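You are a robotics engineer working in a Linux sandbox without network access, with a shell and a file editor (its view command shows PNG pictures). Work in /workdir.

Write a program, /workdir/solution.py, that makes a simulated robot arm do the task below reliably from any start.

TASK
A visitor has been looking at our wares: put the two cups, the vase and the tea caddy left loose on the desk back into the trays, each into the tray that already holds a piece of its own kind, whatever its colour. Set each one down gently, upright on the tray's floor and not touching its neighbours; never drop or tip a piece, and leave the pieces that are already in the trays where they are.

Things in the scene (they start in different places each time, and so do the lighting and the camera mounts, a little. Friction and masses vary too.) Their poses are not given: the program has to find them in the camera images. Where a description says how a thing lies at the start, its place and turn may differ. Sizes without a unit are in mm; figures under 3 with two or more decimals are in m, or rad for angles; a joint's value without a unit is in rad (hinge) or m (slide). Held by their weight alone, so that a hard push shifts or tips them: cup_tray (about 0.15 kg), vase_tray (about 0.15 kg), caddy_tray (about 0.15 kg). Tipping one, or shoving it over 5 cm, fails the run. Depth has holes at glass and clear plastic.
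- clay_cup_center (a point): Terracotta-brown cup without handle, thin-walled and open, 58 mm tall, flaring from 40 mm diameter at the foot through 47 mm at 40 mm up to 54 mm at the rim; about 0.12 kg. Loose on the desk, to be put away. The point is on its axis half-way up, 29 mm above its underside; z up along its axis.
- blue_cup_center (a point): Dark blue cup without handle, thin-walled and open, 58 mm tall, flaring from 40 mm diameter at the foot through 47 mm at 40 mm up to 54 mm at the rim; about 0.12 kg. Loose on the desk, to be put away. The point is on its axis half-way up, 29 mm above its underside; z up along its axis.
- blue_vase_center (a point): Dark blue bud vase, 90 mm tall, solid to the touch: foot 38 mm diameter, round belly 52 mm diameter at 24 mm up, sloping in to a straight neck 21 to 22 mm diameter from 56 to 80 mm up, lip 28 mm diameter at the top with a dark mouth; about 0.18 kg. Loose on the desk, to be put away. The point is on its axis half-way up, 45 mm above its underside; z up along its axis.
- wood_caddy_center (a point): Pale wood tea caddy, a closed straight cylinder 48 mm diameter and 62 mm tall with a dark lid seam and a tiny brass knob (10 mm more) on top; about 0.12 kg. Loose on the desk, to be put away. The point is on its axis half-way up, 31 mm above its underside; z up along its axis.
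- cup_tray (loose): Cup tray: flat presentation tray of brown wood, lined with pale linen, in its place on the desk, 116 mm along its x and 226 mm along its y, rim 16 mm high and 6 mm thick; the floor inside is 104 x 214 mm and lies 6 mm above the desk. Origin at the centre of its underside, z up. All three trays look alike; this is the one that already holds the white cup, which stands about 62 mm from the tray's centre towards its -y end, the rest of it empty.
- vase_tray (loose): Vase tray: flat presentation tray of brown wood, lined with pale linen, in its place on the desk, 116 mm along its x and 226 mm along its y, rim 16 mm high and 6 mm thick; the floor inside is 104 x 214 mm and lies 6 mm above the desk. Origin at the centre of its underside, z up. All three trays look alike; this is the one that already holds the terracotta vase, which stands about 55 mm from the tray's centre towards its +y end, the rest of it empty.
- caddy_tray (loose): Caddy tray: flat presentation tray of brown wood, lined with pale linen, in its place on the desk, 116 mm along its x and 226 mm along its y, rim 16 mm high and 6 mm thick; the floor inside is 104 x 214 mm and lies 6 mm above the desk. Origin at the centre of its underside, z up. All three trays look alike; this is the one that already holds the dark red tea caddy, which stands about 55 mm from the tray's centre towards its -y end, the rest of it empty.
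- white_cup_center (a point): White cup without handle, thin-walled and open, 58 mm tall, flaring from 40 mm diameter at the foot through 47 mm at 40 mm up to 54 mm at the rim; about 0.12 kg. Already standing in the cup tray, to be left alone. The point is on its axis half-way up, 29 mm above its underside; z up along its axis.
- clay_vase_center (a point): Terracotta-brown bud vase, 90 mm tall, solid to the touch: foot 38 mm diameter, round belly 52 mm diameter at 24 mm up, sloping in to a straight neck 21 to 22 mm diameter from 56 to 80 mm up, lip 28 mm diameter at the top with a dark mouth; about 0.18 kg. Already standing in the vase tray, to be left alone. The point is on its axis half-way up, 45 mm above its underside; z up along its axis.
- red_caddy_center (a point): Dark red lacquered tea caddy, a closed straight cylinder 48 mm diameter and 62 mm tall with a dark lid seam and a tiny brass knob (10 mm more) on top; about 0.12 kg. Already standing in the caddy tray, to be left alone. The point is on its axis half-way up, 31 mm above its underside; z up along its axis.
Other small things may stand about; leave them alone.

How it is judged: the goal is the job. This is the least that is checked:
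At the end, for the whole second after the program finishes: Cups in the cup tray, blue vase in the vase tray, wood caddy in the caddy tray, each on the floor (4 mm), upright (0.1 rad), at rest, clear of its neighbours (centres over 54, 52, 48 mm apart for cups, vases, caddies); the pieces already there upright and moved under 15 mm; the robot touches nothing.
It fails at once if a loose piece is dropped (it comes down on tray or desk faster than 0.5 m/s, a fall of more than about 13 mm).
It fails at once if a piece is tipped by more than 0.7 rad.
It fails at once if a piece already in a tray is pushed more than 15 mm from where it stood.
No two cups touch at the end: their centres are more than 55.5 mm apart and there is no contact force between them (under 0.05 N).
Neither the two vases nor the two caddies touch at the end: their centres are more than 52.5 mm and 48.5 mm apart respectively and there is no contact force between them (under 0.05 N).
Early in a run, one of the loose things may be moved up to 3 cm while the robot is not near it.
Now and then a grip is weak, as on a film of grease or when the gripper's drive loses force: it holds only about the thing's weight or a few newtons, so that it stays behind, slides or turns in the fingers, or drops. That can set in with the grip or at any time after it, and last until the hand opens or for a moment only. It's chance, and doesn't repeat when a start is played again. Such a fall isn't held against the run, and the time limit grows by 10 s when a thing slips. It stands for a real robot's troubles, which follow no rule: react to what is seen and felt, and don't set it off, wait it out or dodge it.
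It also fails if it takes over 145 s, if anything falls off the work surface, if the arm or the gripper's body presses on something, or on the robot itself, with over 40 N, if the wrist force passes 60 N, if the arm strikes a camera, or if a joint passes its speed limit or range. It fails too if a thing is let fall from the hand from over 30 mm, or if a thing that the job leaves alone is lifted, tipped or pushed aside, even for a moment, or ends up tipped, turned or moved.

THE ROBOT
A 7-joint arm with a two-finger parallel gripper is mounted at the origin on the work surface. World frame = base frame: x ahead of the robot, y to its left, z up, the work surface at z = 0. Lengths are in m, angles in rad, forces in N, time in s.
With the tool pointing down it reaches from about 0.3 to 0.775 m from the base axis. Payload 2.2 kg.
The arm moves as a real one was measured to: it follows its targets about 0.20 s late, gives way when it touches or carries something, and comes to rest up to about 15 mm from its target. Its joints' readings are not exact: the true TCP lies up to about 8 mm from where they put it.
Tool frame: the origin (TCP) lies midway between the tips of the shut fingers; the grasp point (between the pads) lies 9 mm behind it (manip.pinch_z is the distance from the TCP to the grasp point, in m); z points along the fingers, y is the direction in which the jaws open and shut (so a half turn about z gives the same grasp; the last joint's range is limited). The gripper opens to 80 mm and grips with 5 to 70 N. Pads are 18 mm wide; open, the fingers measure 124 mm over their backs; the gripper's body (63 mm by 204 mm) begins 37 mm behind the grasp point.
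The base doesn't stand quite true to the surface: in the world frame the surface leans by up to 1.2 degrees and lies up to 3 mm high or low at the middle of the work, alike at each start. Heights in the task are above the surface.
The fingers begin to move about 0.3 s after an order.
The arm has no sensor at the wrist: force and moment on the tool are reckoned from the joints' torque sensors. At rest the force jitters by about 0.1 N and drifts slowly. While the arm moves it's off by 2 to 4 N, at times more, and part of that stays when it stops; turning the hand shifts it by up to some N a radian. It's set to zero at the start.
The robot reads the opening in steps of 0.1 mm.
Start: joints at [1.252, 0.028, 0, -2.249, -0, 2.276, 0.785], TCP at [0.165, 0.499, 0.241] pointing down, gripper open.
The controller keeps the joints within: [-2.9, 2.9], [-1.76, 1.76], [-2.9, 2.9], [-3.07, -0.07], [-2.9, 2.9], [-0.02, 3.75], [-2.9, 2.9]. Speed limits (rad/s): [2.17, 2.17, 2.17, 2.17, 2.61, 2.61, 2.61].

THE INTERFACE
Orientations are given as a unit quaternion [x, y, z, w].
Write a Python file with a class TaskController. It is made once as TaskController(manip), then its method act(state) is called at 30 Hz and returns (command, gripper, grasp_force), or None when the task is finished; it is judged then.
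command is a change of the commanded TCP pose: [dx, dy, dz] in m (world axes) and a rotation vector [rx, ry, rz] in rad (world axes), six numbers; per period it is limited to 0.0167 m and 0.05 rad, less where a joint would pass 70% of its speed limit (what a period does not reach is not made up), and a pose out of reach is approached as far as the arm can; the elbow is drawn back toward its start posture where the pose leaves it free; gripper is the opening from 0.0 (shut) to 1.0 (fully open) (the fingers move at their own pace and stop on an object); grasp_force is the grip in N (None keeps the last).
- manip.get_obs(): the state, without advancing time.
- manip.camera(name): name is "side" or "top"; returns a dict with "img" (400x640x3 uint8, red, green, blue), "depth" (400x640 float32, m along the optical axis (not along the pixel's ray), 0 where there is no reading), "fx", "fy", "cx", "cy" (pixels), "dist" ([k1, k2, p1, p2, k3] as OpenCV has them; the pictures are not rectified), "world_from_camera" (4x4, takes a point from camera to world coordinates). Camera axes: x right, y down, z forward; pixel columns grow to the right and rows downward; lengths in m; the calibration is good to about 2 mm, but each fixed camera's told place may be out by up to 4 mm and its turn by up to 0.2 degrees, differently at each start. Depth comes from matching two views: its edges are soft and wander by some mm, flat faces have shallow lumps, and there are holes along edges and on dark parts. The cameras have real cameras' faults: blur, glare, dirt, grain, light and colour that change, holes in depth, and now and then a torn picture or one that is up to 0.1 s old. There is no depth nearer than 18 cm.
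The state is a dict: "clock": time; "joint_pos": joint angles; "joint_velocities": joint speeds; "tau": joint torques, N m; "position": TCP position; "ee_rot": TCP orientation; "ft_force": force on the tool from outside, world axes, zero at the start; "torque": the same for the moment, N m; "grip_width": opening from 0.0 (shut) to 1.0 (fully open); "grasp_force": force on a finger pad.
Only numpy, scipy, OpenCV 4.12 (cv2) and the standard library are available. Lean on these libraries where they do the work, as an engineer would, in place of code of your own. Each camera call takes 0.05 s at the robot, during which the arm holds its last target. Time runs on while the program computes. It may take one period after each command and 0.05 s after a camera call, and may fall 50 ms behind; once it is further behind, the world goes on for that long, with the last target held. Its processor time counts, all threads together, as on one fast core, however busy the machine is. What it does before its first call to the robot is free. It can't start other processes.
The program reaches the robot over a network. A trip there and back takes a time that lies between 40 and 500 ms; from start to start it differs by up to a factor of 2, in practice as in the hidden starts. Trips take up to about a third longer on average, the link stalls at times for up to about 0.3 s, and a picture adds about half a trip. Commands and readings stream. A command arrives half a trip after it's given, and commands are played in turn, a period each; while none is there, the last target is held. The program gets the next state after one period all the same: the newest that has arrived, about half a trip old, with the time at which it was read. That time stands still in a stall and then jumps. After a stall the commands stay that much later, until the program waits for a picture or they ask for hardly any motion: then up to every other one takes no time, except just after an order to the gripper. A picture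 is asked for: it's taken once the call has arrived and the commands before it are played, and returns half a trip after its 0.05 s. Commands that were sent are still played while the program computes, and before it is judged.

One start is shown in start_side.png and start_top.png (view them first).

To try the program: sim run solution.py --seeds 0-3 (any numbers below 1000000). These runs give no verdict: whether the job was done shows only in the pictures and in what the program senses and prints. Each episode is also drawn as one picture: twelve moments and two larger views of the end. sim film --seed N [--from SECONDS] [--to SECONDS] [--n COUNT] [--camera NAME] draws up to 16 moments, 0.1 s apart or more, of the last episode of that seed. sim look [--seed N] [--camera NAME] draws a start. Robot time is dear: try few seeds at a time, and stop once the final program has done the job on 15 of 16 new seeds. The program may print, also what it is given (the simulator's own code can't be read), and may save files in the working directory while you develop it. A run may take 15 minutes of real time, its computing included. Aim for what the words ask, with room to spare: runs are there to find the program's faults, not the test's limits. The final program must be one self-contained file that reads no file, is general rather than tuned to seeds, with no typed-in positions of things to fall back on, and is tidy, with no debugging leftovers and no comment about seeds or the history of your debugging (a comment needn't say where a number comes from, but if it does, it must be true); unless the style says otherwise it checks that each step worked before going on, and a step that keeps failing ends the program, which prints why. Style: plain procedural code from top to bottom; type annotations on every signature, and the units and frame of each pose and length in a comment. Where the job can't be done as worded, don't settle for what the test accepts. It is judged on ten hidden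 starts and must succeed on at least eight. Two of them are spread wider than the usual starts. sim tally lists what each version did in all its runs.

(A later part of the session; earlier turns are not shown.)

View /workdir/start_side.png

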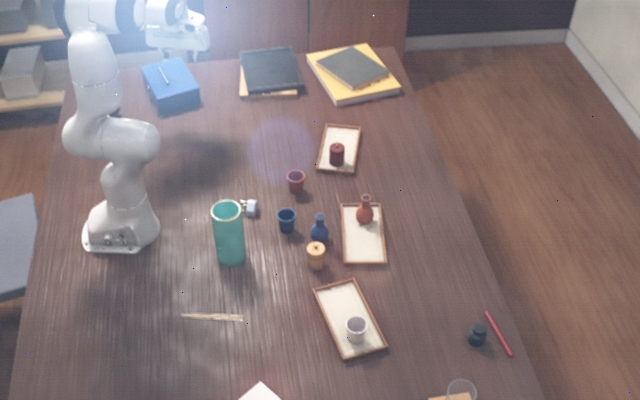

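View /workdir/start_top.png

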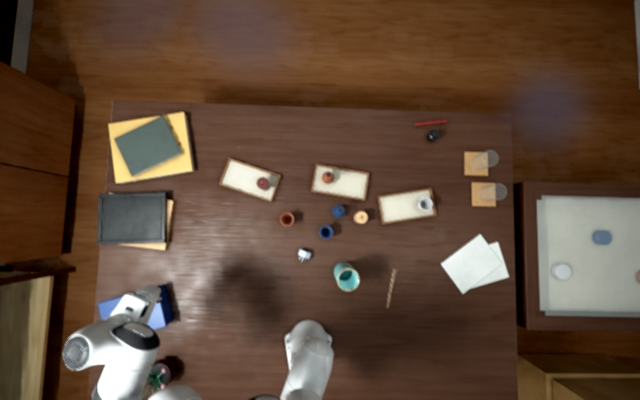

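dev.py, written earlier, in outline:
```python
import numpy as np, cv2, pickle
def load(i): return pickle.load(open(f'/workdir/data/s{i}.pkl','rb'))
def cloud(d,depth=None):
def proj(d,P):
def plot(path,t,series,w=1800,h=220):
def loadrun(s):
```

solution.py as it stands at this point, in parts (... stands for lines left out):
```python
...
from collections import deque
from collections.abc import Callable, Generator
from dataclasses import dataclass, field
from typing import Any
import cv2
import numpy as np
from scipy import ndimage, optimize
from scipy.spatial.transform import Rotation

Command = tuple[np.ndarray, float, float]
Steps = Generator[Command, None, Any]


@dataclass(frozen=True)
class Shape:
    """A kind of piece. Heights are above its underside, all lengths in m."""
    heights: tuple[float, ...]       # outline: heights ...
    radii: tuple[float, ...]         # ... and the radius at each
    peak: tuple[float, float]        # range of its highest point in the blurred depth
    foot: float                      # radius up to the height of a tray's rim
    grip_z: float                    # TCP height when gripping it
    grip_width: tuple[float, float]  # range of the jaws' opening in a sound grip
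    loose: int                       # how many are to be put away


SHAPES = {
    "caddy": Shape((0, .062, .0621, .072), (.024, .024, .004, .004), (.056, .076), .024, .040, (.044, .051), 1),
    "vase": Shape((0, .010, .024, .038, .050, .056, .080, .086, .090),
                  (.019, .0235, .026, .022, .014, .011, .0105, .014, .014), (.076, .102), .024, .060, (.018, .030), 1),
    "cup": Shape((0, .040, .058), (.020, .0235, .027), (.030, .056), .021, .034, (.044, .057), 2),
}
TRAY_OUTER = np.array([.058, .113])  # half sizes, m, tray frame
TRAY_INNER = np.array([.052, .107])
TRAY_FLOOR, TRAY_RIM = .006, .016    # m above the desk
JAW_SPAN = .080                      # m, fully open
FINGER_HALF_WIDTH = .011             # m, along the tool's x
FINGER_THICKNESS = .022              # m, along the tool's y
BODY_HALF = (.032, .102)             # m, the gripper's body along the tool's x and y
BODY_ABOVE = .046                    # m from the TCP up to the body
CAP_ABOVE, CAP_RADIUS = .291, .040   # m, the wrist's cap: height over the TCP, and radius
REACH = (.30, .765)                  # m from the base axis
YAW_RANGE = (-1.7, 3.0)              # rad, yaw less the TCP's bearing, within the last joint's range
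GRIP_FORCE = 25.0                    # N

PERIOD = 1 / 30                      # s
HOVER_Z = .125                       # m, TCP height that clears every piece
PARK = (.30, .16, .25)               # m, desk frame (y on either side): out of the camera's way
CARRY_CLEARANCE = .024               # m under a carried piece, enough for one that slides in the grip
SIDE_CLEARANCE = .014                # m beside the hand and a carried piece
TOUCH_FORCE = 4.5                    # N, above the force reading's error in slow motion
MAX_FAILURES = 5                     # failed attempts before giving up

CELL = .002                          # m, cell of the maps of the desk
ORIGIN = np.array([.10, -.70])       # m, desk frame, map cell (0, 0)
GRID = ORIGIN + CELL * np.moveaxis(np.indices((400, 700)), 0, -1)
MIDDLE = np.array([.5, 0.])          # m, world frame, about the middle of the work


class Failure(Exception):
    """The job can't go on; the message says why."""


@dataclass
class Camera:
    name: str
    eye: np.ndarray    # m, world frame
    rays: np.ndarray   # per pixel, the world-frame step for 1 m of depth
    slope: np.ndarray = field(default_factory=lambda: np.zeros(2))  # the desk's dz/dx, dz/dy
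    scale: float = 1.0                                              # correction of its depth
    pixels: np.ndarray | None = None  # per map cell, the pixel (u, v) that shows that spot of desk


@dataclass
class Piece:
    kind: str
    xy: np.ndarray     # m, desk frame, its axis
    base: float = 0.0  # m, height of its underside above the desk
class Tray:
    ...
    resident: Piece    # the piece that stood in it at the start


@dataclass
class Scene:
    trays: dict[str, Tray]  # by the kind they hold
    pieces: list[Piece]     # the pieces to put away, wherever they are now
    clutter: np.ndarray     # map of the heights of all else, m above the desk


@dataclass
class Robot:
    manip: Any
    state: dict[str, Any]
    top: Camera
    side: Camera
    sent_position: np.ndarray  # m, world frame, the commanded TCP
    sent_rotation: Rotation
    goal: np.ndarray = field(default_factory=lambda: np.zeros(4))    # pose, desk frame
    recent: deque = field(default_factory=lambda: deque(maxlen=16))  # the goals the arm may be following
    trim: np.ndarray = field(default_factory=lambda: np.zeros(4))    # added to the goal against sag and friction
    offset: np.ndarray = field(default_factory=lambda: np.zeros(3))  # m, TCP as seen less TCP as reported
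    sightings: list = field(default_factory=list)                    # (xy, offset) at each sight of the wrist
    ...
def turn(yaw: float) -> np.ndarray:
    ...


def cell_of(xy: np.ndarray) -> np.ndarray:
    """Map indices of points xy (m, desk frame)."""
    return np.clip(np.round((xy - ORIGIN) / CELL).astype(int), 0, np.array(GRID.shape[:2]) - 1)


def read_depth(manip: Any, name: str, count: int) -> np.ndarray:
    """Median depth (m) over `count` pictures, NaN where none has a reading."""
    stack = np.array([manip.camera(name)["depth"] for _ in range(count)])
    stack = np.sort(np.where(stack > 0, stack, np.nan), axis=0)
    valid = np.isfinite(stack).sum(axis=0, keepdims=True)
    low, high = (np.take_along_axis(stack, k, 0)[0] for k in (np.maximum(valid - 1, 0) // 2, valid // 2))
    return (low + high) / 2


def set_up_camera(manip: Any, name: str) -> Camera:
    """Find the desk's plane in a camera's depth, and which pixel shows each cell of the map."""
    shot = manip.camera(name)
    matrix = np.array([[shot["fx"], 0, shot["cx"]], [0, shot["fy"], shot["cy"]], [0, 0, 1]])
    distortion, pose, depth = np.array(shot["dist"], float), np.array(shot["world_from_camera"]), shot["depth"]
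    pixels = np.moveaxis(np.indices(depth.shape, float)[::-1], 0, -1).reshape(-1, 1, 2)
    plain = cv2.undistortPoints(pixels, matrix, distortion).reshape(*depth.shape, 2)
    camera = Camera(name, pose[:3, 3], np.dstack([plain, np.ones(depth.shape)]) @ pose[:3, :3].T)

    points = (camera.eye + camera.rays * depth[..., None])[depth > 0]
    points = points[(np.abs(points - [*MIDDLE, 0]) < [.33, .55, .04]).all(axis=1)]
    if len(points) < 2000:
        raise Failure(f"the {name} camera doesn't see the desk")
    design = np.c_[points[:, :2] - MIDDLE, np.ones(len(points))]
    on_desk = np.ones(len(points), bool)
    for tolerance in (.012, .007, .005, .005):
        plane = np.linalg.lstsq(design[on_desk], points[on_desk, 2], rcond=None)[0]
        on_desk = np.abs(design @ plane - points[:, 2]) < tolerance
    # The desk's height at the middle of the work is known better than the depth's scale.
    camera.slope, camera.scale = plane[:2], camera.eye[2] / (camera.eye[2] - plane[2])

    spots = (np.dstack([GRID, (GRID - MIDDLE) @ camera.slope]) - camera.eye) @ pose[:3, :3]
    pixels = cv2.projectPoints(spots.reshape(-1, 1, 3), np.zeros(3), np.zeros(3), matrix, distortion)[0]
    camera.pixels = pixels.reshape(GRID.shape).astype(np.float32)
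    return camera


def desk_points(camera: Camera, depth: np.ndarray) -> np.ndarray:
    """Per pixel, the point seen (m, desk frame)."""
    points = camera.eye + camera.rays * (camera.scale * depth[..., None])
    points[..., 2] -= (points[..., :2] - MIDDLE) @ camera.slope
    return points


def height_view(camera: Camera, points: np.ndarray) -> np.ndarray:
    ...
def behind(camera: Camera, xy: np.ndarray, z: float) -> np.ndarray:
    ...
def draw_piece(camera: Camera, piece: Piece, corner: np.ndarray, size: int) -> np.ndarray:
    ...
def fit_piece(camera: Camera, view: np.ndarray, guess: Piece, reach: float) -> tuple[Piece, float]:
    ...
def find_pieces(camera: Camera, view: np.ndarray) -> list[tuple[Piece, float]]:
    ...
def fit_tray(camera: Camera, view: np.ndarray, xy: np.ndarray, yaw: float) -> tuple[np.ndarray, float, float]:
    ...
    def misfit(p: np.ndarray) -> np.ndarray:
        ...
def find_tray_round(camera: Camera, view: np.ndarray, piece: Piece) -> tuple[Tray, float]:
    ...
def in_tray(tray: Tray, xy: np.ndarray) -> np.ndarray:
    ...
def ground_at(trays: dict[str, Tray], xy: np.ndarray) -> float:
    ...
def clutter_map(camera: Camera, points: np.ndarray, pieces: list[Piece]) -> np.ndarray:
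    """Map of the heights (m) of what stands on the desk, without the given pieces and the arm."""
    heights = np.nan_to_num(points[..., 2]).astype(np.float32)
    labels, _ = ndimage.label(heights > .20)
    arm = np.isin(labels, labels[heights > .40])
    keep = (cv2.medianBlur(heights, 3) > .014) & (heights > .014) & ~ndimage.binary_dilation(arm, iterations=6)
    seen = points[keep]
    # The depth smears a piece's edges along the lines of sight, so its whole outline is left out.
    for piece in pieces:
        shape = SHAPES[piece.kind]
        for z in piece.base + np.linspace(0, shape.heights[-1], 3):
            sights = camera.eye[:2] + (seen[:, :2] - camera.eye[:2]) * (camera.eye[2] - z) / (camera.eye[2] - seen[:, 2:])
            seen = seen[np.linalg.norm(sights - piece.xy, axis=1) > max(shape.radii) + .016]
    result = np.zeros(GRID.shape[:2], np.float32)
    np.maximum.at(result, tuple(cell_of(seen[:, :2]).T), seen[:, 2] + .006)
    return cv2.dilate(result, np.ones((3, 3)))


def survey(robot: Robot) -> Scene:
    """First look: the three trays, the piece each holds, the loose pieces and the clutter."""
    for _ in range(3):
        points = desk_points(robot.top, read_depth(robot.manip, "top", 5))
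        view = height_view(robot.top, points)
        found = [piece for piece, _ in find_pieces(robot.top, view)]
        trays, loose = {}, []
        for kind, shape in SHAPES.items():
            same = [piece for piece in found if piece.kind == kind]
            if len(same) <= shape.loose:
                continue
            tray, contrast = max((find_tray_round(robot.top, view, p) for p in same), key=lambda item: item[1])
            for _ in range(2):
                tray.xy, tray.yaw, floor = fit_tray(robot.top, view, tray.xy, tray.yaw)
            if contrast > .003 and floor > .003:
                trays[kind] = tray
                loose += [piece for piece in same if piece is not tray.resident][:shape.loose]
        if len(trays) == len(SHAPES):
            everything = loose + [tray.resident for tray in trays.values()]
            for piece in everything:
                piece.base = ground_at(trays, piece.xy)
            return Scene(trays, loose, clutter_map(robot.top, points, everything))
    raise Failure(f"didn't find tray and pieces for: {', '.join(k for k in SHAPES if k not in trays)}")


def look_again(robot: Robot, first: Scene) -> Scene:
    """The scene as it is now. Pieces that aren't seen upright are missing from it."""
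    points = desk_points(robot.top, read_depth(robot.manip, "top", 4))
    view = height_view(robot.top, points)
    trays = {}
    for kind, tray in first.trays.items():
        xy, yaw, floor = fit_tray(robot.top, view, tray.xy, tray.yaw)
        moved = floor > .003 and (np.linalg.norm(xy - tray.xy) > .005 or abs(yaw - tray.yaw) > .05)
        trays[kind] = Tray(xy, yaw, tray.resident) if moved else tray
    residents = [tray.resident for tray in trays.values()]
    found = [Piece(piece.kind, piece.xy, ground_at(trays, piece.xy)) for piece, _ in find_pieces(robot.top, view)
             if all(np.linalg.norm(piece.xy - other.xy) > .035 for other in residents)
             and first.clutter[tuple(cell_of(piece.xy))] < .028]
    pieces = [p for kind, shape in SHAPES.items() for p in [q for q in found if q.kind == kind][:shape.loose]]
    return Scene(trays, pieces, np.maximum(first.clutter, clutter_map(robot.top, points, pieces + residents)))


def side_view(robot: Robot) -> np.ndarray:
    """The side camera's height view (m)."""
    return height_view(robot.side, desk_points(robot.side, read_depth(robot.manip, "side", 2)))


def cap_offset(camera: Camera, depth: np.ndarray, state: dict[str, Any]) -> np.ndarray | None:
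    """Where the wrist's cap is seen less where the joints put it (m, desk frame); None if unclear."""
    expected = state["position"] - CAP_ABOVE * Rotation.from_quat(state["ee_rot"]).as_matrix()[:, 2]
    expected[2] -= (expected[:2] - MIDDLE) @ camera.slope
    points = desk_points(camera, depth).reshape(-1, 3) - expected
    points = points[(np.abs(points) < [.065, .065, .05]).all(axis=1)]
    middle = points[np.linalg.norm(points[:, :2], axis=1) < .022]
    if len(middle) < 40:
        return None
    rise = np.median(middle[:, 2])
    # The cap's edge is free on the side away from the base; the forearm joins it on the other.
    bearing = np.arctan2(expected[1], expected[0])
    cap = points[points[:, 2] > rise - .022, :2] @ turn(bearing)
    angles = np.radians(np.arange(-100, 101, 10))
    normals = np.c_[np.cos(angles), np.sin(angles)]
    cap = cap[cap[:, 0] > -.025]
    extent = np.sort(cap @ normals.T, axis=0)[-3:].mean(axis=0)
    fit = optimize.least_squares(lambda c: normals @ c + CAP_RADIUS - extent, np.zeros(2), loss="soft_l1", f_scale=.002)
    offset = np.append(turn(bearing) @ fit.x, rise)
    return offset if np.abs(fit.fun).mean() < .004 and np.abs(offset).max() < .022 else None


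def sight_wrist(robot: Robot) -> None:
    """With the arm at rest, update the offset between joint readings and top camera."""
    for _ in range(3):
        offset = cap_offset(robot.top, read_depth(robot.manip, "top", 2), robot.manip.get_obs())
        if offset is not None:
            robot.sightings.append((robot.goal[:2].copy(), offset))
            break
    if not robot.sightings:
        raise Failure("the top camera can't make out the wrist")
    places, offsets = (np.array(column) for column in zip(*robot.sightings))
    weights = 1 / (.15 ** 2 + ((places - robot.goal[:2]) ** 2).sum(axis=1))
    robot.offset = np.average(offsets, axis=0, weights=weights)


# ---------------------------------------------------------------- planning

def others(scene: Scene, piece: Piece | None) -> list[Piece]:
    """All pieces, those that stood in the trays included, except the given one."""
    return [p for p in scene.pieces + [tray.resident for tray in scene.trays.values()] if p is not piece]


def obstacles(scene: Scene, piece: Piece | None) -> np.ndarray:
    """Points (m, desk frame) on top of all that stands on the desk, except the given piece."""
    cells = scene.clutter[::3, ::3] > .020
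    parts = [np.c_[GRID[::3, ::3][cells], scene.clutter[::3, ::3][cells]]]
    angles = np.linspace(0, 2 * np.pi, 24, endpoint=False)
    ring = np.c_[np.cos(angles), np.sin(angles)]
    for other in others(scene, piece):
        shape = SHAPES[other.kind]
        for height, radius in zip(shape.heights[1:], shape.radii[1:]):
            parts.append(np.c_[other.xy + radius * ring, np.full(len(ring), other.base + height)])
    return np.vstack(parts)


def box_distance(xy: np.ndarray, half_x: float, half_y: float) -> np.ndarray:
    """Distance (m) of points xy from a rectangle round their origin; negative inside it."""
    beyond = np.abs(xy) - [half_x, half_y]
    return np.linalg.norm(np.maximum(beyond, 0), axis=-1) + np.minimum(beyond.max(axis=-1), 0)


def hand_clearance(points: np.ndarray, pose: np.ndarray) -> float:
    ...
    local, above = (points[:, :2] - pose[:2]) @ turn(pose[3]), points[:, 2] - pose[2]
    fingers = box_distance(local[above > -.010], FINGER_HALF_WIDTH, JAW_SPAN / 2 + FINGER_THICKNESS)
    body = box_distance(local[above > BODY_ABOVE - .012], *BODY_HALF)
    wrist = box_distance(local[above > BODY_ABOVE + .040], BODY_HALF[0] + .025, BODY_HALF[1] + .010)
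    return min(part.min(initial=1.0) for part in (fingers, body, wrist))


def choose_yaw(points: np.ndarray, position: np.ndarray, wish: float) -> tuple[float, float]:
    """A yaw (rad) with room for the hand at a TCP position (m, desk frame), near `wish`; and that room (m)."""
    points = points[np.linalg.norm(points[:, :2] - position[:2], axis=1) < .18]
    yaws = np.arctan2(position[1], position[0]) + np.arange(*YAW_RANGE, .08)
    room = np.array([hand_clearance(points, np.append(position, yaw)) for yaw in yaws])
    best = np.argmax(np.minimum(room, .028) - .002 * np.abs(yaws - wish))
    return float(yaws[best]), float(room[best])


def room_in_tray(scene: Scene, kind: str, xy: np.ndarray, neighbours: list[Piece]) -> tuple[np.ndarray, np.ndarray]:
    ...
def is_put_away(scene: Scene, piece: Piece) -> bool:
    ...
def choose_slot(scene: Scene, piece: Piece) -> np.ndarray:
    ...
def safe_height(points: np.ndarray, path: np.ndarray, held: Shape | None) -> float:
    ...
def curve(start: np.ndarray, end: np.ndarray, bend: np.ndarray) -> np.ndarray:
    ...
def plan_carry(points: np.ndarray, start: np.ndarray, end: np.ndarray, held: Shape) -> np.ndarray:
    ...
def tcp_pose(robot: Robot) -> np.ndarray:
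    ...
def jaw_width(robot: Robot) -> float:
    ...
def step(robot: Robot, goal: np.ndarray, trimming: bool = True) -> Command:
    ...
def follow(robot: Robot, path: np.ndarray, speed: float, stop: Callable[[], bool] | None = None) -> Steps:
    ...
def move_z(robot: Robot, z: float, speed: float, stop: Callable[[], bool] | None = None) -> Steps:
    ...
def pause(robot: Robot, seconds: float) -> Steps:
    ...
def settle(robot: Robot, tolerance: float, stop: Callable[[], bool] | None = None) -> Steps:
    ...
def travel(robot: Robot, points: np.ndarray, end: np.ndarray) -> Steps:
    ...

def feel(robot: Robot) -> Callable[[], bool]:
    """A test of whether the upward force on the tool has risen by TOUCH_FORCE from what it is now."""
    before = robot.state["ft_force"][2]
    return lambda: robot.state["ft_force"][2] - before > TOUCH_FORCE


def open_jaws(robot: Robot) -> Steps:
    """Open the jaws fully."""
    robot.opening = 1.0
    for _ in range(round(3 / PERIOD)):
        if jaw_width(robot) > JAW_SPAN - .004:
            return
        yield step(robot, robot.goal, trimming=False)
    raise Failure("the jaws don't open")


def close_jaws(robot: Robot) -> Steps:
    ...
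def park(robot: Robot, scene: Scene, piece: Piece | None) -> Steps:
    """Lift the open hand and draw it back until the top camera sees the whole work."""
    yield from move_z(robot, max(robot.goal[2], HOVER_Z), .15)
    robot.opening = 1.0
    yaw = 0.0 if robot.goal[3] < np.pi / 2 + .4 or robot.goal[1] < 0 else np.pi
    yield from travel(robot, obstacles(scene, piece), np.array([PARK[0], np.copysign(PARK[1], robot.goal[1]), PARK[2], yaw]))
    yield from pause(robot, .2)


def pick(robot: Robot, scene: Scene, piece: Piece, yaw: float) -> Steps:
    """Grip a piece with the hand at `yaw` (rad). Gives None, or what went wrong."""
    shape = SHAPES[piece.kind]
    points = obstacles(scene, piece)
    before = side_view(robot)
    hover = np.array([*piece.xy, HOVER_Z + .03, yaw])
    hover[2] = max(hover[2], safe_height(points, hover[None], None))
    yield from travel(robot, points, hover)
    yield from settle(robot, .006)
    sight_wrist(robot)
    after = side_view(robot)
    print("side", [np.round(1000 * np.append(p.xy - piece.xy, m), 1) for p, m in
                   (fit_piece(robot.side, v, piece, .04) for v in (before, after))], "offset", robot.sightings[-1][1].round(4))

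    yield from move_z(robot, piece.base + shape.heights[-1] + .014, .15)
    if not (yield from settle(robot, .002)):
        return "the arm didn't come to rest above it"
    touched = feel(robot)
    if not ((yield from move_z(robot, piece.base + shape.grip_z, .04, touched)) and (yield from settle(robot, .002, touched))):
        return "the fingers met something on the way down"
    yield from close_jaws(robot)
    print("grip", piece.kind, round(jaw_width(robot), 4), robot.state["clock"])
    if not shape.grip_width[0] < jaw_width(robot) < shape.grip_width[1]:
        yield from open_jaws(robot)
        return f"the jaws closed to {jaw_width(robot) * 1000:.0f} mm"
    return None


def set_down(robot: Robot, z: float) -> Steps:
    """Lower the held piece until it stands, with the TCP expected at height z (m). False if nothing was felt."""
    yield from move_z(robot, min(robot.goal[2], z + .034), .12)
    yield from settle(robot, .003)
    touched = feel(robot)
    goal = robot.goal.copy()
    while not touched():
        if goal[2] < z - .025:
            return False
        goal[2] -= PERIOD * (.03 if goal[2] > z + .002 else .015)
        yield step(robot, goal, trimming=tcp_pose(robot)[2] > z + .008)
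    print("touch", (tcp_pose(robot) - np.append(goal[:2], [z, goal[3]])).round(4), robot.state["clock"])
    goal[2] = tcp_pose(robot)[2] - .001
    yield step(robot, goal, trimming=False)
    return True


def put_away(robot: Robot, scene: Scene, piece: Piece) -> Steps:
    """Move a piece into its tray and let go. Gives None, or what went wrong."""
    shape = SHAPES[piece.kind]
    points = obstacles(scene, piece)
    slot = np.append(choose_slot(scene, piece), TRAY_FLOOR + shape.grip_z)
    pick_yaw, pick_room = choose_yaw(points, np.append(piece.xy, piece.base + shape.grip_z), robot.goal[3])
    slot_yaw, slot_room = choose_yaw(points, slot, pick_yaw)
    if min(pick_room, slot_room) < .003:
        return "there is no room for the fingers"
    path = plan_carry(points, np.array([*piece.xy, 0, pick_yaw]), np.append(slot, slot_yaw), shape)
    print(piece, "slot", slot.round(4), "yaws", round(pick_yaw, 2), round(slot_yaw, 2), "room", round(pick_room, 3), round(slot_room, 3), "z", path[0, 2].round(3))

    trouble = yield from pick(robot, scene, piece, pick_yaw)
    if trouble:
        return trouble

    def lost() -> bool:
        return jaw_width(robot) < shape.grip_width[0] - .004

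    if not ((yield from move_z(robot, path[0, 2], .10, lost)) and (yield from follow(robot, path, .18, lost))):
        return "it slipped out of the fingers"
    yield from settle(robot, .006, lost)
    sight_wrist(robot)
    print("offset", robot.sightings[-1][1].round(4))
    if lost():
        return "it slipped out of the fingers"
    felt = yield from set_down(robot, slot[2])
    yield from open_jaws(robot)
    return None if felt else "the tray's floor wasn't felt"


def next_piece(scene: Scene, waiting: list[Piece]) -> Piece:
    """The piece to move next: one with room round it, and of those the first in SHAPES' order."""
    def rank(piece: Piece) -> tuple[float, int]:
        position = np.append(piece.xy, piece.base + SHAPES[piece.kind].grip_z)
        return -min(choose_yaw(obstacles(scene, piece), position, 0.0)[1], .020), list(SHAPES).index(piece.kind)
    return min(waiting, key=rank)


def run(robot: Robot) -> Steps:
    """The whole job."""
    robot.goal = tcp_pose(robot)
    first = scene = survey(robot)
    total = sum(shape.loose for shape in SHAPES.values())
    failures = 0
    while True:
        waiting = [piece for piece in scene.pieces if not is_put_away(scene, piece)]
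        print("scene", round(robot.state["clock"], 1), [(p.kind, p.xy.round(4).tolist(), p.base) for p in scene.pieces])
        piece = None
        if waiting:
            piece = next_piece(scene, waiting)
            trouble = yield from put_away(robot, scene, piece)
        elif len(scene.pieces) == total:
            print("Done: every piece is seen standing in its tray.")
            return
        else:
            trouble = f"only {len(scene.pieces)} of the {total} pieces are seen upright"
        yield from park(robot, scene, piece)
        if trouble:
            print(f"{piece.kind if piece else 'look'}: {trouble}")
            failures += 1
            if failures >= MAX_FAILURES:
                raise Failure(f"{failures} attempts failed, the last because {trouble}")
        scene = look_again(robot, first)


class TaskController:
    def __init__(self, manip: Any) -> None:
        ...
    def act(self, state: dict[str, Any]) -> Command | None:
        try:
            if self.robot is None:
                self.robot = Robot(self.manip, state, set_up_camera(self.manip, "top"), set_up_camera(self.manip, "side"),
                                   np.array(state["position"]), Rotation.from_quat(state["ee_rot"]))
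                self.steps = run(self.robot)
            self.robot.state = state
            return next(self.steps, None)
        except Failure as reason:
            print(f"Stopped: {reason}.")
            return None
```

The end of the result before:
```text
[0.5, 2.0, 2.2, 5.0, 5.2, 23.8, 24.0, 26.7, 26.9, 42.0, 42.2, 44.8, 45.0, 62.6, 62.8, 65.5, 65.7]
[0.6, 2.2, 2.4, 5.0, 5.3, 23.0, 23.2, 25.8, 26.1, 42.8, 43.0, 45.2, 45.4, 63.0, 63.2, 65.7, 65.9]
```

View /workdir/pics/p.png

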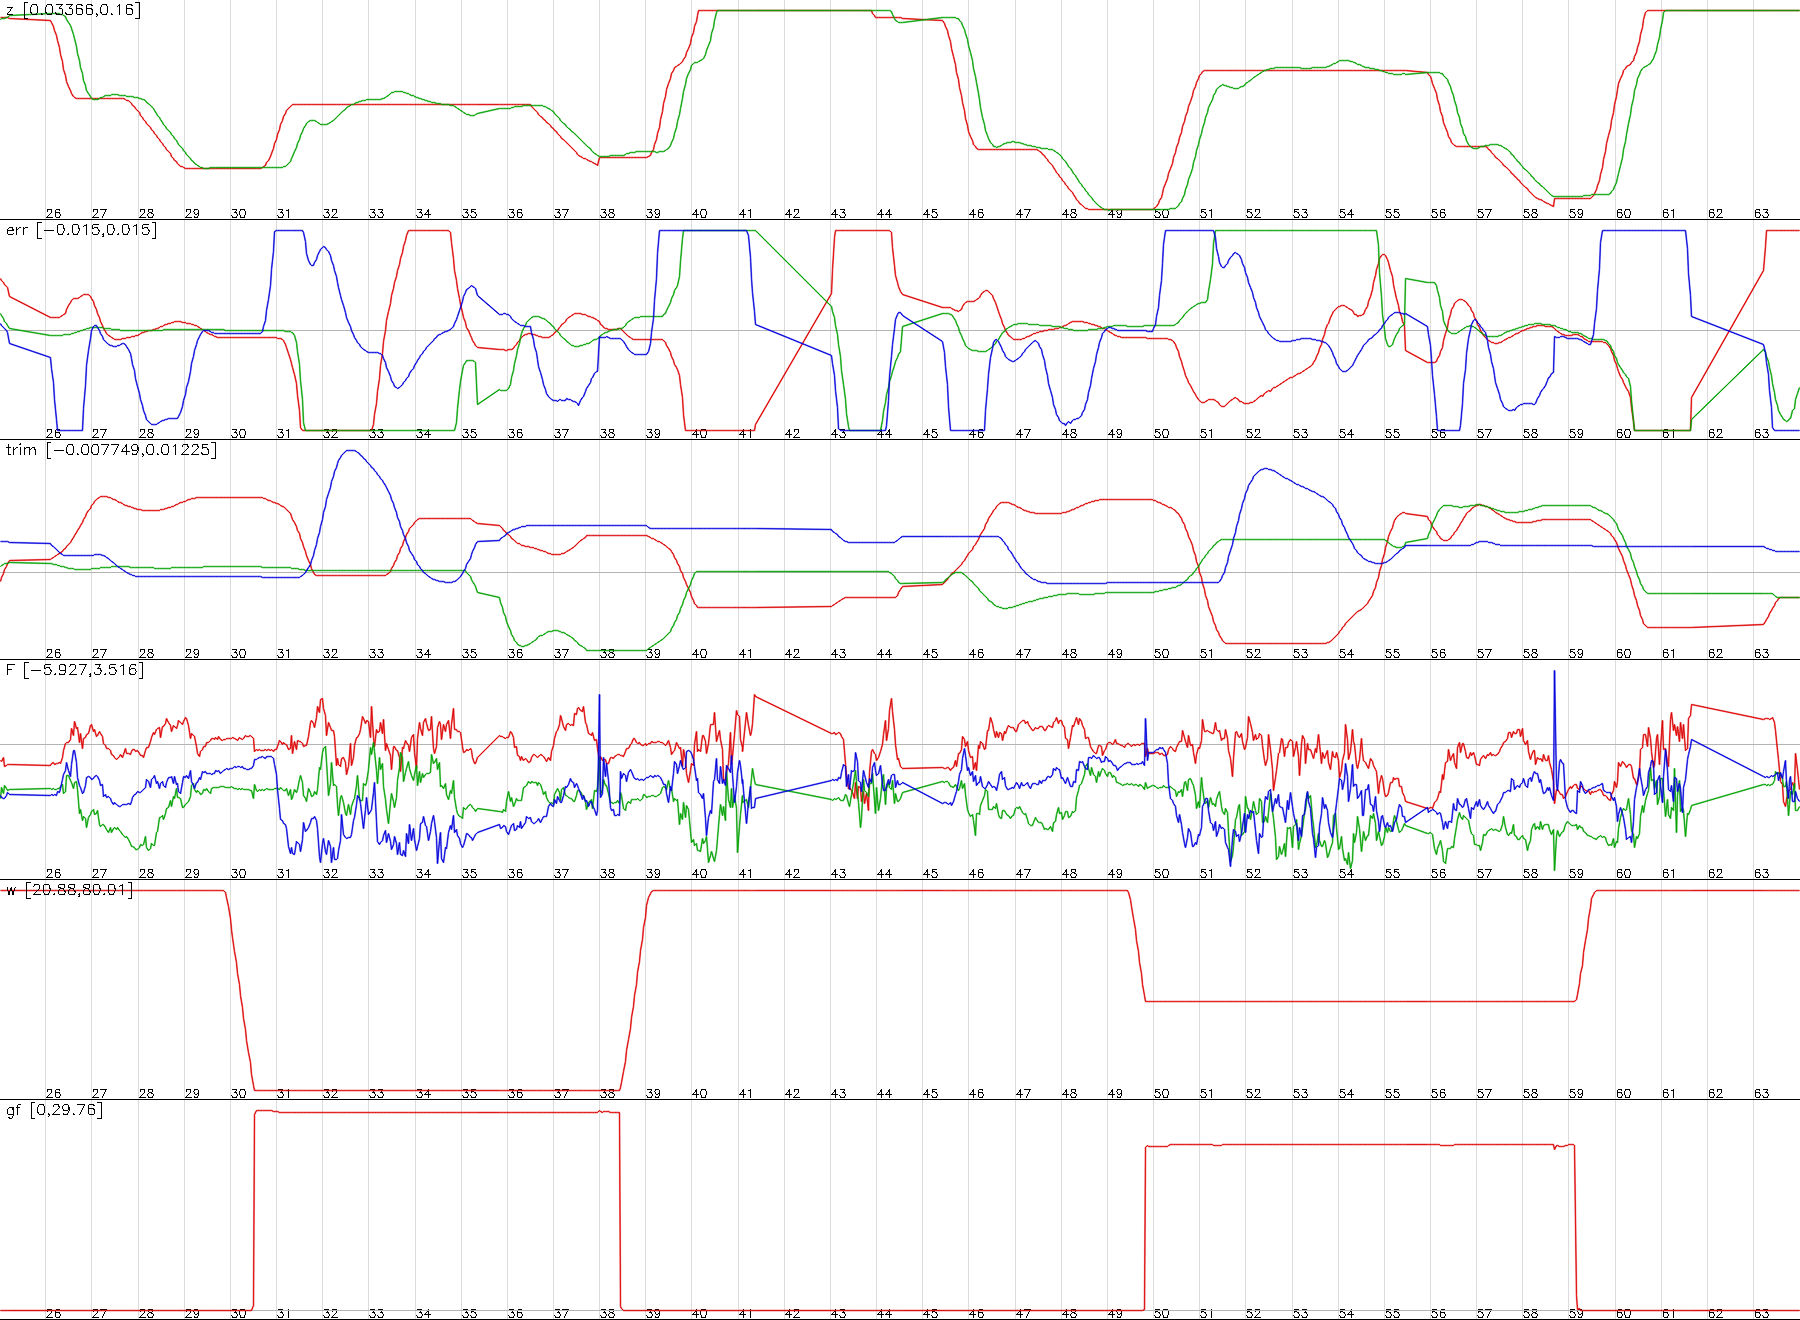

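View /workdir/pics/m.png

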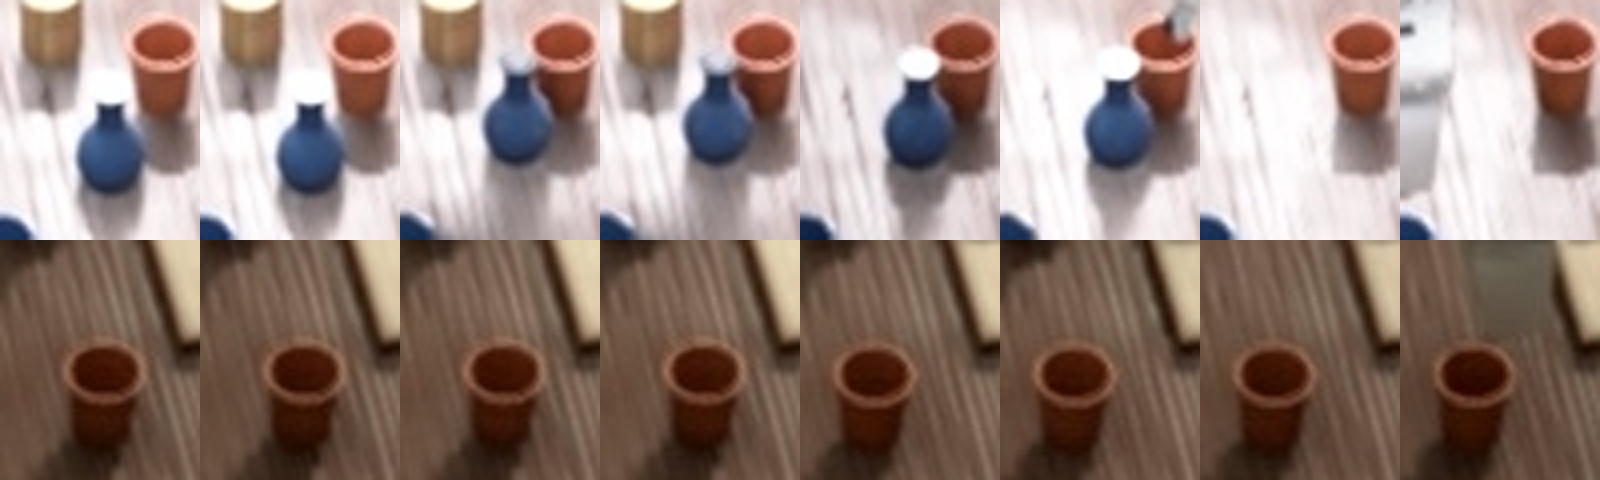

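```bash
cd /workdir; cat > an.py <<'E'
from dev import *; import sys
for s in map(int,sys.argv[1:]):
    L,P=loadrun(s); g=lambda k:np.array([l[k] for l in L]); t=g('clock'); op=g('op'); pose=g('pose'); goal=g('goal'); tr=g('trim')
    for k in np.nonzero(np.diff(op))[0]:
        j=k+1
        while j<len(t)-1 and goal[j,2]<goal[k+1,2]+.0002: j+=1
        e=j
        while e<len(t)-1 and pose[e,2]<pose[j,2]+.032: e+=1
        az=np.arctan2(pose[j,1],pose[j,0]); Rm=np.array([[np.cos(az),-np.sin(az)],[np.sin(az),np.cos(az)]])
        d=(pose[j:e+1,:2]-pose[j,:2])@Rm
        print(s,'close' if op[k+1]==0 else 'open ',round(t[k],1),'r',np.hypot(*pose[j,:2]).round(2),'trim',(tr[j,:2]@Rm*1e3).round(1),'drift',(d[np.linalg.norm(d,axis=1).argmax()]*1e3).round(1),'err',((pose[j]-goal[j])[:3]*1e3).round(1))
E
python3 an.py 2 3
```

```text
2 close 11.0 r 0.51 trim [ 6.1 -0.4] drift [9.4 0.7] err [ 0.6  0.  -0.6]
2 open  19.2 r 0.59 trim [ 7.6 -1.5] drift [ 8.9 -0.2] err [ 2.1 -0.3  1.2]
2 close 29.7 r 0.54 trim [ 6.8 -0. ] drift [6.8 0. ] err [ 1.3 -0.9  2.1]
2 open  37.7 r 0.65 trim [8.5 1.6] drift [7.  0.1] err [3.2 1.3 2.1]
2 close 50.3 r 0.46 trim [ 5.7 -0.7] drift [9.4 1.1] err [ 0.4 -0.2  0. ]
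2 open  58.2 r 0.66 trim [ 8.7 -1.1] drift [9.4 0.2] err [ 2.2 -0.2  1.6]
2 close 70.3 r 0.58 trim [ 5.8 -0. ] drift [10.2  8.9] err [-0.2 -0.3  0.1]
2 open  76.1 r 0.71 trim [7.5 0.1] drift [9.4 0.4] err [ 1.7 -0.7  2.4]
3 close 10.8 r 0.45 trim [6.5 0.3] drift [10.   1.1] err [ 1.2  0.7 -0.4]
3 open  18.4 r 0.7 trim [ 7.8 -1.8] drift [8.7 0.1] err [ 2.1 -0.1  2.2]
3 close 29.4 r 0.58 trim [7.5 0.6] drift [-52.5 -70.8] err [1.1 0.  0.2]
3 open  38.0 r 0.71 trim [ 8.  -2.7] drift [7.5 0.2] err [ 1.4 -2.   3.2]
3 close 49.0 r 0.6 trim [7.5 0.7] drift [8.9 0.2] err [ 1.3 -0.7 -0.2]
3 open  58.7 r 0.59 trim [8.2 1.7] drift [ 8.6 -0.1] err [1.8 1.3 1.7]
3 close 71.1 r 0.62 trim [ 6.5 -0.4] drift [8.7 0.3] err [ 0.5  0.1 -0.2]
3 open  79.5 r 0.65 trim [8.4 1.4] drift [ 8.9 -0.3] err [1.6 1.7 1.6]
```

```bash
cd /workdir; python3 - <<'E'
s=open('solution.py').read()
def rep(a,b,n=1):
    global s
    assert s.count(a)>=1,a
    s=s.replace(a,b)
def between(a,b,new):
    global s
    i=s.index(a); j=s.index(b,i); s=s[:i]+new+s[j:]

between('@dataclass\nclass Camera:','@dataclass\nclass Piece','''@dataclass
class Camera:
    """The top camera."""
    eye: np.ndarray     # m, world frame
    rays: np.ndarray    # per pixel, the world-frame step for 1 m of depth as read
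    slope: np.ndarray   # the desk's dz/dx and dz/dy in the world frame
    pixels: np.ndarray  # per map cell, the pixel (u, v) that shows that spot of desk


''')
rep('    side: Camera\n','')
rep('''    clutter: np.ndarray     # map of the heights of all else, m above the desk
''','''    clutter: np.ndarray     # map of the heights of all else, m above the desk
    photo: dict[str, Any]   # the side camera's picture, taken just before this look
''')
between('def read_depth','def desk_points','''def camera_matrix(shot: dict[str, Any]) -> np.ndarray:
    """The 3x3 intrinsic matrix (pixels) of a camera's picture."""
    return np.array([[shot["fx"], 0, shot["cx"]], [0, shot["fy"], shot["cy"]], [0, 0, 1]])


def project(shot: dict[str, Any], points: np.ndarray) -> np.ndarray:
    """The pixels (u, v) of a camera's picture at which points (m, world frame) appear."""
    pose = np.array(shot["world_from_camera"])
    local = (points.reshape(-1, 3) - pose[:3, 3]) @ pose[:3, :3]
    pixels = cv2.projectPoints(local, np.zeros(3), np.zeros(3), camera_matrix(shot), np.array(shot["dist"], float))[0]
    return pixels.reshape(*points.shape[:-1], 2).astype(np.float32)


def read_depth(manip: Any, count: int) -> np.ndarray:
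    """The top camera's median depth (m) over `count` pictures, NaN where none has a reading."""
    stack = np.array([manip.camera("top")["depth"] for _ in range(count)])
    stack = np.sort(np.where(stack > 0, stack, np.nan), axis=0)
    valid = np.isfinite(stack).sum(axis=0, keepdims=True)
    low, high = (np.take_along_axis(stack, k, 0)[0] for k in (np.maximum(valid - 1, 0) // 2, valid // 2))
    return (low + high) / 2


def set_up_camera(manip: Any) -> Camera:
    """Find the desk's plane in the top camera's depth, and which pixel shows each cell of the map."""
    shot = manip.camera("top")
    pose, depth = np.array(shot["world_from_camera"]), read_depth(manip, 3)
    pixels = np.moveaxis(np.indices(depth.shape, float)[::-1], 0, -1).reshape(-1, 1, 2)
    plain = cv2.undistortPoints(pixels, camera_matrix(shot), np.array(shot["dist"], float)).reshape(*depth.shape, 2)
    eye, rays = pose[:3, 3], np.dstack([plain, np.ones(depth.shape)]) @ pose[:3, :3].T

    points = (eye + rays * depth[..., None]).reshape(-1, 3)
    points = points[(np.abs(points - [*MIDDLE, 0]) < [.33, .55, .04]).all(axis=1)]
    if len(points) < 2000:
        raise Failure("the top camera doesn't see the desk")
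    design = np.c_[points[:, :2] - MIDDLE, np.ones(len(points))]
    on_desk = np.ones(len(points), bool)
    for tolerance in (.012, .007, .005, .004):
        plane = np.linalg.lstsq(design[on_desk], points[on_desk, 2], rcond=None)[0]
        on_desk = np.abs(design @ plane - points[:, 2]) < tolerance
    # The desk's height at the middle of the work is known better than the depth's scale.
    scale = eye[2] / (eye[2] - plane[2])
    return Camera(eye, rays * scale, plane[:2], project(shot, np.dstack([GRID, (GRID - MIDDLE) @ plane[:2]])))


''')
rep('camera.rays * (camera.scale * depth[..., None])','camera.rays * depth[..., None]')
rep('''        points = desk_points(robot.top, read_depth(robot.manip, "top", 5))''','''        photo = robot.manip.camera("side")
        points = desk_points(robot.top, read_depth(robot.manip, 5))''')
rep('points, everything))','points, everything), photo)')
rep('''    points = desk_points(robot.top, read_depth(robot.manip, "top", 4))''','''    photo = robot.manip.camera("side")
    points = desk_points(robot.top, read_depth(robot.manip, 4))''')
rep('pieces + residents)))','pieces + residents)), photo)')
rep('read_depth(robot.manip, "top", 2)','read_depth(robot.manip, 2)')
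between('def side_view','def cap_offset','''def has_moved(before: dict[str, Any], after: dict[str, Any], piece: Piece) -> bool:
    """Whether a piece plainly stands elsewhere in the second of two side pictures than in the first."""
    shape, slack = SHAPES[piece.kind], 13
    rings = [np.c_[piece.xy + radius * RING, np.full(len(RING), piece.base + z)] for z, radius in zip(shape.heights, shape.radii)]
    outline = project(before, np.vstack(rings))
    centre = np.round((outline.min(axis=0) + outline.max(axis=0)) / 2)
    half = np.ceil(np.ptp(outline, axis=0) / 2).astype(int) + 3
    mask = np.zeros(2 * half[::-1] + 1, np.float32)
    cv2.fillConvexPoly(mask, cv2.convexHull(np.round(outline - centre + half).astype(np.int32)), 1)
    template, window = (np.sqrt(cv2.getRectSubPix(shot["img"], (2 * size + 1).tolist(), centre.tolist()) + np.float32(8))
                        for shot, size in ((before, half), (after, half + slack)))
    # Brightness counts for less than colour, since the arm's shadow falls on the piece.
    template, window = (picture - .6 * picture.mean(axis=2, keepdims=True) for picture in (template, window))
    match = np.nan_to_num(cv2.matchTemplate(window, template, cv2.TM_CCOEFF_NORMED, mask=cv2.dilate(mask, np.ones((5, 5)))))
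    in_place = match[slack - 1:slack + 2, slack - 1:slack + 2].max()
    print("   moved?", piece.kind, round(in_place, 2), round(match.max(), 2), np.array(np.unravel_index(match.argmax(), match.shape)) - slack)
    return bool(match.max() > max(.65, in_place + .04))


''')
rep('''MIDDLE = np.array([.5, 0.])          # m, world frame, about the middle of the work
''','''MIDDLE = np.array([.5, 0.])          # m, world frame, about the middle of the work
RING = np.array([(np.cos(a), np.sin(a)) for a in np.radians(np.arange(0, 360, 15))])  # the unit circle
''')
between('def obstacles','def box_distance','''def obstacles(scene: Scene, piece: Piece | None, slack: float = 0.0) -> np.ndarray:
    """Points (m, desk frame) on top of all that stands on the desk, except the given piece.

    Pieces that are still loose are taken to be wider by `slack` (m) all round.
    """
    tops = cv2.dilate(scene.clutter, np.ones((3, 3)))[::3, ::3]
    parts = [np.c_[GRID[::3, ::3][tops > TRAY_RIM + .008], tops[tops > TRAY_RIM + .008]]]
    for other in others(scene, piece):
        shape = SHAPES[other.kind]
        for height, radius in zip(shape.heights[1:], shape.radii[1:]):
            for extra in {0.0, slack if other.base == 0 else 0.0}:
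                parts.append(np.c_[other.xy + (radius + extra) * RING, np.full(len(RING), other.base + height)])
    return np.vstack(parts)


''')
rep("    return cv2.dilate(result, np.ones((3, 3)))\n","    return result\n")
rep("and first.clutter[tuple(cell_of(piece.xy))] < .028]","and known[tuple(cell_of(piece.xy))] < .028]")
rep("    residents = [tray.resident for tray in trays.values()]\n","    residents = [tray.resident for tray in trays.values()]\n    known = cv2.dilate(first.clutter, np.ones((5, 5)))\n")
rep('''TOUCH_FORCE = 4.5                    # N, above the force reading's error in slow motion
''','''TOUCH_FORCE = 4.0                    # N, taken for contact where contact is expected
BUMP_FORCE = 7.5                     # N, taken for contact anywhere: well above the reading's error
NUDGE, EARLY = .03, 15.0             # a loose piece may be moved this far (m) in a round begun by then (s)
''')
between('def feel(','def open_jaws','''def rise(robot: Robot, z: float, speed: float, stop: Callable[[], bool] | None = None) -> Steps:
    """Go straight up to height z (m above the desk) after a descent; False if `stop` cut it short."""
    # The joints' friction changes sides, and would otherwise swing the hand outwards.
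    robot.trim[:2] *= -.4
    robot.trim[2] += .004
    return (yield from move_z(robot, z, speed, stop))


def force_gauge(robot: Robot) -> Callable[[], float]:
    """A function giving how much the upward force on the tool (N) has risen from what it is now."""
    before = robot.state["ft_force"][2]
    return lambda: robot.state["ft_force"][2] - before


''')
rep('''    yield from move_z(robot, max(robot.goal[2], HOVER_Z), .15)
    robot.opening = 1.0
''','''    if robot.goal[2] < HOVER_Z:
        yield from rise(robot, HOVER_Z, .10)
    robot.opening = 1.0
''')
between('def pick(','def next_piece','''def pick(robot: Robot, scene: Scene, piece: Piece, yaw: float) -> Steps:
    """Grip a piece with the hand at `yaw` (rad). Gives None, or what went wrong."""
    shape = SHAPES[piece.kind]
    points = obstacles(scene, piece)
    hover = np.array([*piece.xy, HOVER_Z + .03, yaw])
    hover[2] = max(hover[2], safe_height(points, hover[None], None))
    yield from travel(robot, points, hover)
    yield from settle(robot, .006)
    sight_wrist(robot)
    print("offset", robot.sightings[-1][1].round(4))
    suspects = [p for p in scene.pieces if np.linalg.norm(p.xy - piece.xy) < .13]
    for _ in range(2):
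        photo = robot.manip.camera("side")
        suspects = [p for p in suspects if has_moved(scene.photo, photo, p)]
        if not suspects:
            break
    else:
        return f"a {suspects[0].kind} has moved since the last look"

    yield from move_z(robot, piece.base + shape.heights[-1] + .016, .12)
    if not (yield from settle(robot, .002)):
        return "the arm didn't come to rest above it"
    force = force_gauge(robot)

    def bumped() -> bool:
        return force() > BUMP_FORCE

    if not ((yield from move_z(robot, piece.base + shape.grip_z, .035, bumped)) and (yield from settle(robot, .002, bumped))):
        return "the fingers met something on the way down"
    yield from close_jaws(robot)
    print("grip", piece.kind, round(jaw_width(robot), 4), round(robot.state["grasp_force"], 1), robot.state["clock"])
    if not shape.grip_width[0] < jaw_width(robot) < shape.grip_width[1]:
        trouble = f"the jaws closed to {jaw_width(robot) * 1000:.0f} mm"
        yield from open_jaws(robot)
        return trouble
    return None


def set_down(robot: Robot, z: float) -> Steps:
    """Lower the held piece until it stands, with the TCP expected at height z (m above the desk).

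    A piece that has slid in the fingers lands early, and one in a weak grip lands without being
    felt, so the descent is slow throughout and ends a little below z at the latest.
    """
    yield from move_z(robot, min(robot.goal[2], z + .034), .10)
    yield from settle(robot, .003)
    force = force_gauge(robot)
    goal = robot.goal.copy()
    while goal[2] > z - .014:
        height = tcp_pose(robot)[2] - z
        if height < .003 and force() > TOUCH_FORCE:
            break
        if force() > BUMP_FORCE:
            yield from pause(robot, .4)
            if force() > TOUCH_FORCE:
                break
        goal[2] -= PERIOD * (.025 if goal[2] > z else .015)
        yield step(robot, goal, trimming=height > .008 and force() < TOUCH_FORCE)
    print("touch", (tcp_pose(robot) - np.append(goal[:2], [z, goal[3]])).round(4), "goal", round(goal[2] - z, 4), "F", round(force(), 1), robot.state["clock"])
    goal[2] = tcp_pose(robot)[2] - .002
    yield step(robot, goal, trimming=False)


def put_away(robot: Robot, scene: Scene, piece: Piece, slack: float) -> Steps:
    """Move a piece into its tray and let go, keeping `slack` (m) more from loose pieces where it can.

    Gives None, or what went wrong.
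    """
    shape = SHAPES[piece.kind]
    points, wary = obstacles(scene, piece), obstacles(scene, piece, slack)
    grip = np.append(piece.xy, piece.base + shape.grip_z)
    slot = np.append(choose_slot(scene, piece), TRAY_FLOOR + shape.grip_z)
    pick_yaw, pick_room = choose_yaw(points, grip, robot.goal[3], slack)
    slot_yaw, slot_room = choose_yaw(points, slot, pick_yaw, slack)
    if min(pick_room, slot_room) < .003:
        return "there is no room for the fingers"
    path = plan_carry(wary, np.append(grip, pick_yaw), np.append(slot, slot_yaw), shape)
    print(piece, "slot", slot.round(4), "yaws", round(pick_yaw, 2), round(slot_yaw, 2), "room", round(pick_room, 3), round(slot_room, 3), "z", path[0, 2].round(3))

    trouble = yield from pick(robot, scene, piece, pick_yaw)
    if trouble:
        return trouble

    def lost() -> bool:
        return jaw_width(robot) < shape.grip_width[0] - .004

    yield from rise(robot, path[0, 2], .08, lost)
    yield from settle(robot, .008, lost)
    yield from follow(robot, path, .18, lost)
    yield from settle(robot, .006, lost)
    if not lost():
        sight_wrist(robot)
        print("offset", robot.sightings[-1][1].round(4))
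        yield from pause(robot, PERIOD)
    if lost():
        return "it slipped out of the fingers"
    yield from set_down(robot, slot[2])
    if lost():
        return "it slipped out of the fingers"
    yield from open_jaws(robot)
    return None


''')
rep('wish: float) -> tuple[float, float]:\n    """A yaw (rad) with room for the hand at a TCP position (m, desk frame), near `wish`; and that room (m)."""',
    'wish: float, slack: float) -> tuple[float, float]:\n    """A yaw (rad) near `wish` with room for the hand at a TCP position (m, desk frame), and that room (m).\n\n    Room is sought up to twice SIDE_CLEARANCE, plus `slack` (m).\n    """')
rep("np.minimum(room, .028)","np.minimum(room, 2 * SIDE_CLEARANCE + slack)")
between('def next_piece','def run(','''def next_piece(scene: Scene, waiting: list[Piece], slack: float) -> Piece:
    """The piece to move next: one with room round it (and `slack`, m, more), then in the order of SHAPES."""
    def rank(piece: Piece) -> tuple[float, int]:
        grip = np.append(piece.xy, piece.base + SHAPES[piece.kind].grip_z)
        room = choose_yaw(obstacles(scene, piece), grip, 0.0, slack)[1]
        return -min(room, .020 + slack), list(SHAPES).index(piece.kind)
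    return min(waiting, key=rank)


''')
rep('''            piece = next_piece(scene, waiting)
            trouble = yield from put_away(robot, scene, piece)''','''            slack = NUDGE if robot.state["clock"] < EARLY else 0.0
            piece = next_piece(scene, waiting, slack)
            trouble = yield from put_away(robot, scene, piece, slack)''')
rep('''set_up_camera(self.manip, "top"), set_up_camera(self.manip, "side"),
''','''set_up_camera(self.manip),
''')
rep('''    offset = np.append(turn(bearing) @ fit.x, rise)
''','''    # Seen at a slant, the cap's far edge is hidden, which draws the circle towards the camera.
    slant = (expected[:2] - camera.eye[:2]) / (camera.eye[2] - expected[2])
    offset = np.append(turn(bearing) @ fit.x + CAP_SLANT * slant, top)
''')
rep("    rise = np.median(middle[:, 2])","    top = np.median(middle[:, 2])"); rep("> rise - .022","> top - .022")
rep('''REACH = (''','''CAP_SLANT = .010                     # m that the cap seems to shift per unit slant of the view
REACH = (''')
open('solution.py','w').write(s)
E
cat > t7.py <<'E'
from dev import *; import solution as S, sys
for s in map(int,sys.argv[1:]):
    L,P=loadrun(s)
    class M:
        def __init__(s): s.k=0
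        def camera(s,n):
            if n=='side': return None
            s.k+=1; return [d for d in P if d['name']=='top'][s.k%5]
    m=M(); r=S.Robot(m,{},S.set_up_camera(m),None,None); sc=S.survey(r)
    sd=[dict(d,img=cv2.imdecode(d['img'],1)) for d in P if d['name']=='side']
    for k in (3,5,7):
        print(s,k,sd[k]['st']['clock'])
        for p in sc.pieces: S.has_moved(sd[1],sd[k],p)
E
python3 t7.py 2 3
```

```text
2 3 4.9917
   moved? caddy 1.0 1.0 [0 0]
   moved? vase 0.51 0.88 [-7  1]
   moved? cup 0.9 0.9 [0 0]
   moved? cup 0.81 0.81 [0 0]
2 5 23.8167
   moved? caddy -0.5 0.29 [13 13]
   moved? vase 0.65 0.91 [-6  2]
   moved? cup 1.0 1.0 [0 0]
   moved? cup 0.83 0.83 [0 0]
2 7 26.6833
   moved? caddy -0.36 0.31 [13 13]
   moved? vase 0.63 0.91 [-6  2]
   moved? cup 0.97 0.97 [0 0]
   moved? cup 0.8 0.8 [0 0]
3 3 5.05
   moved? caddy 0.99 0.99 [0 0]
   moved? vase 0.99 0.99 [0 0]
   moved? cup 0.99 0.99 [0 0]
   moved? cup 0.99 0.99 [0 0]
3 5 22.9583
   moved? caddy 0.22 0.23 [ 0 13]
   moved? vase 0.99 0.99 [0 0]
   moved? cup 0.4 0.96 [ 1 -8]
   moved? cup 0.99 0.99 [0 0]
3 7 25.8417
   moved? caddy 0.26 0.27 [ 3 -9]
   moved? vase 0.93 0.93 [0 0]
   moved? cup 0.4 0.96 [ 1 -8]
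   moved? cup 0.4 0.44 [13 -4]
```

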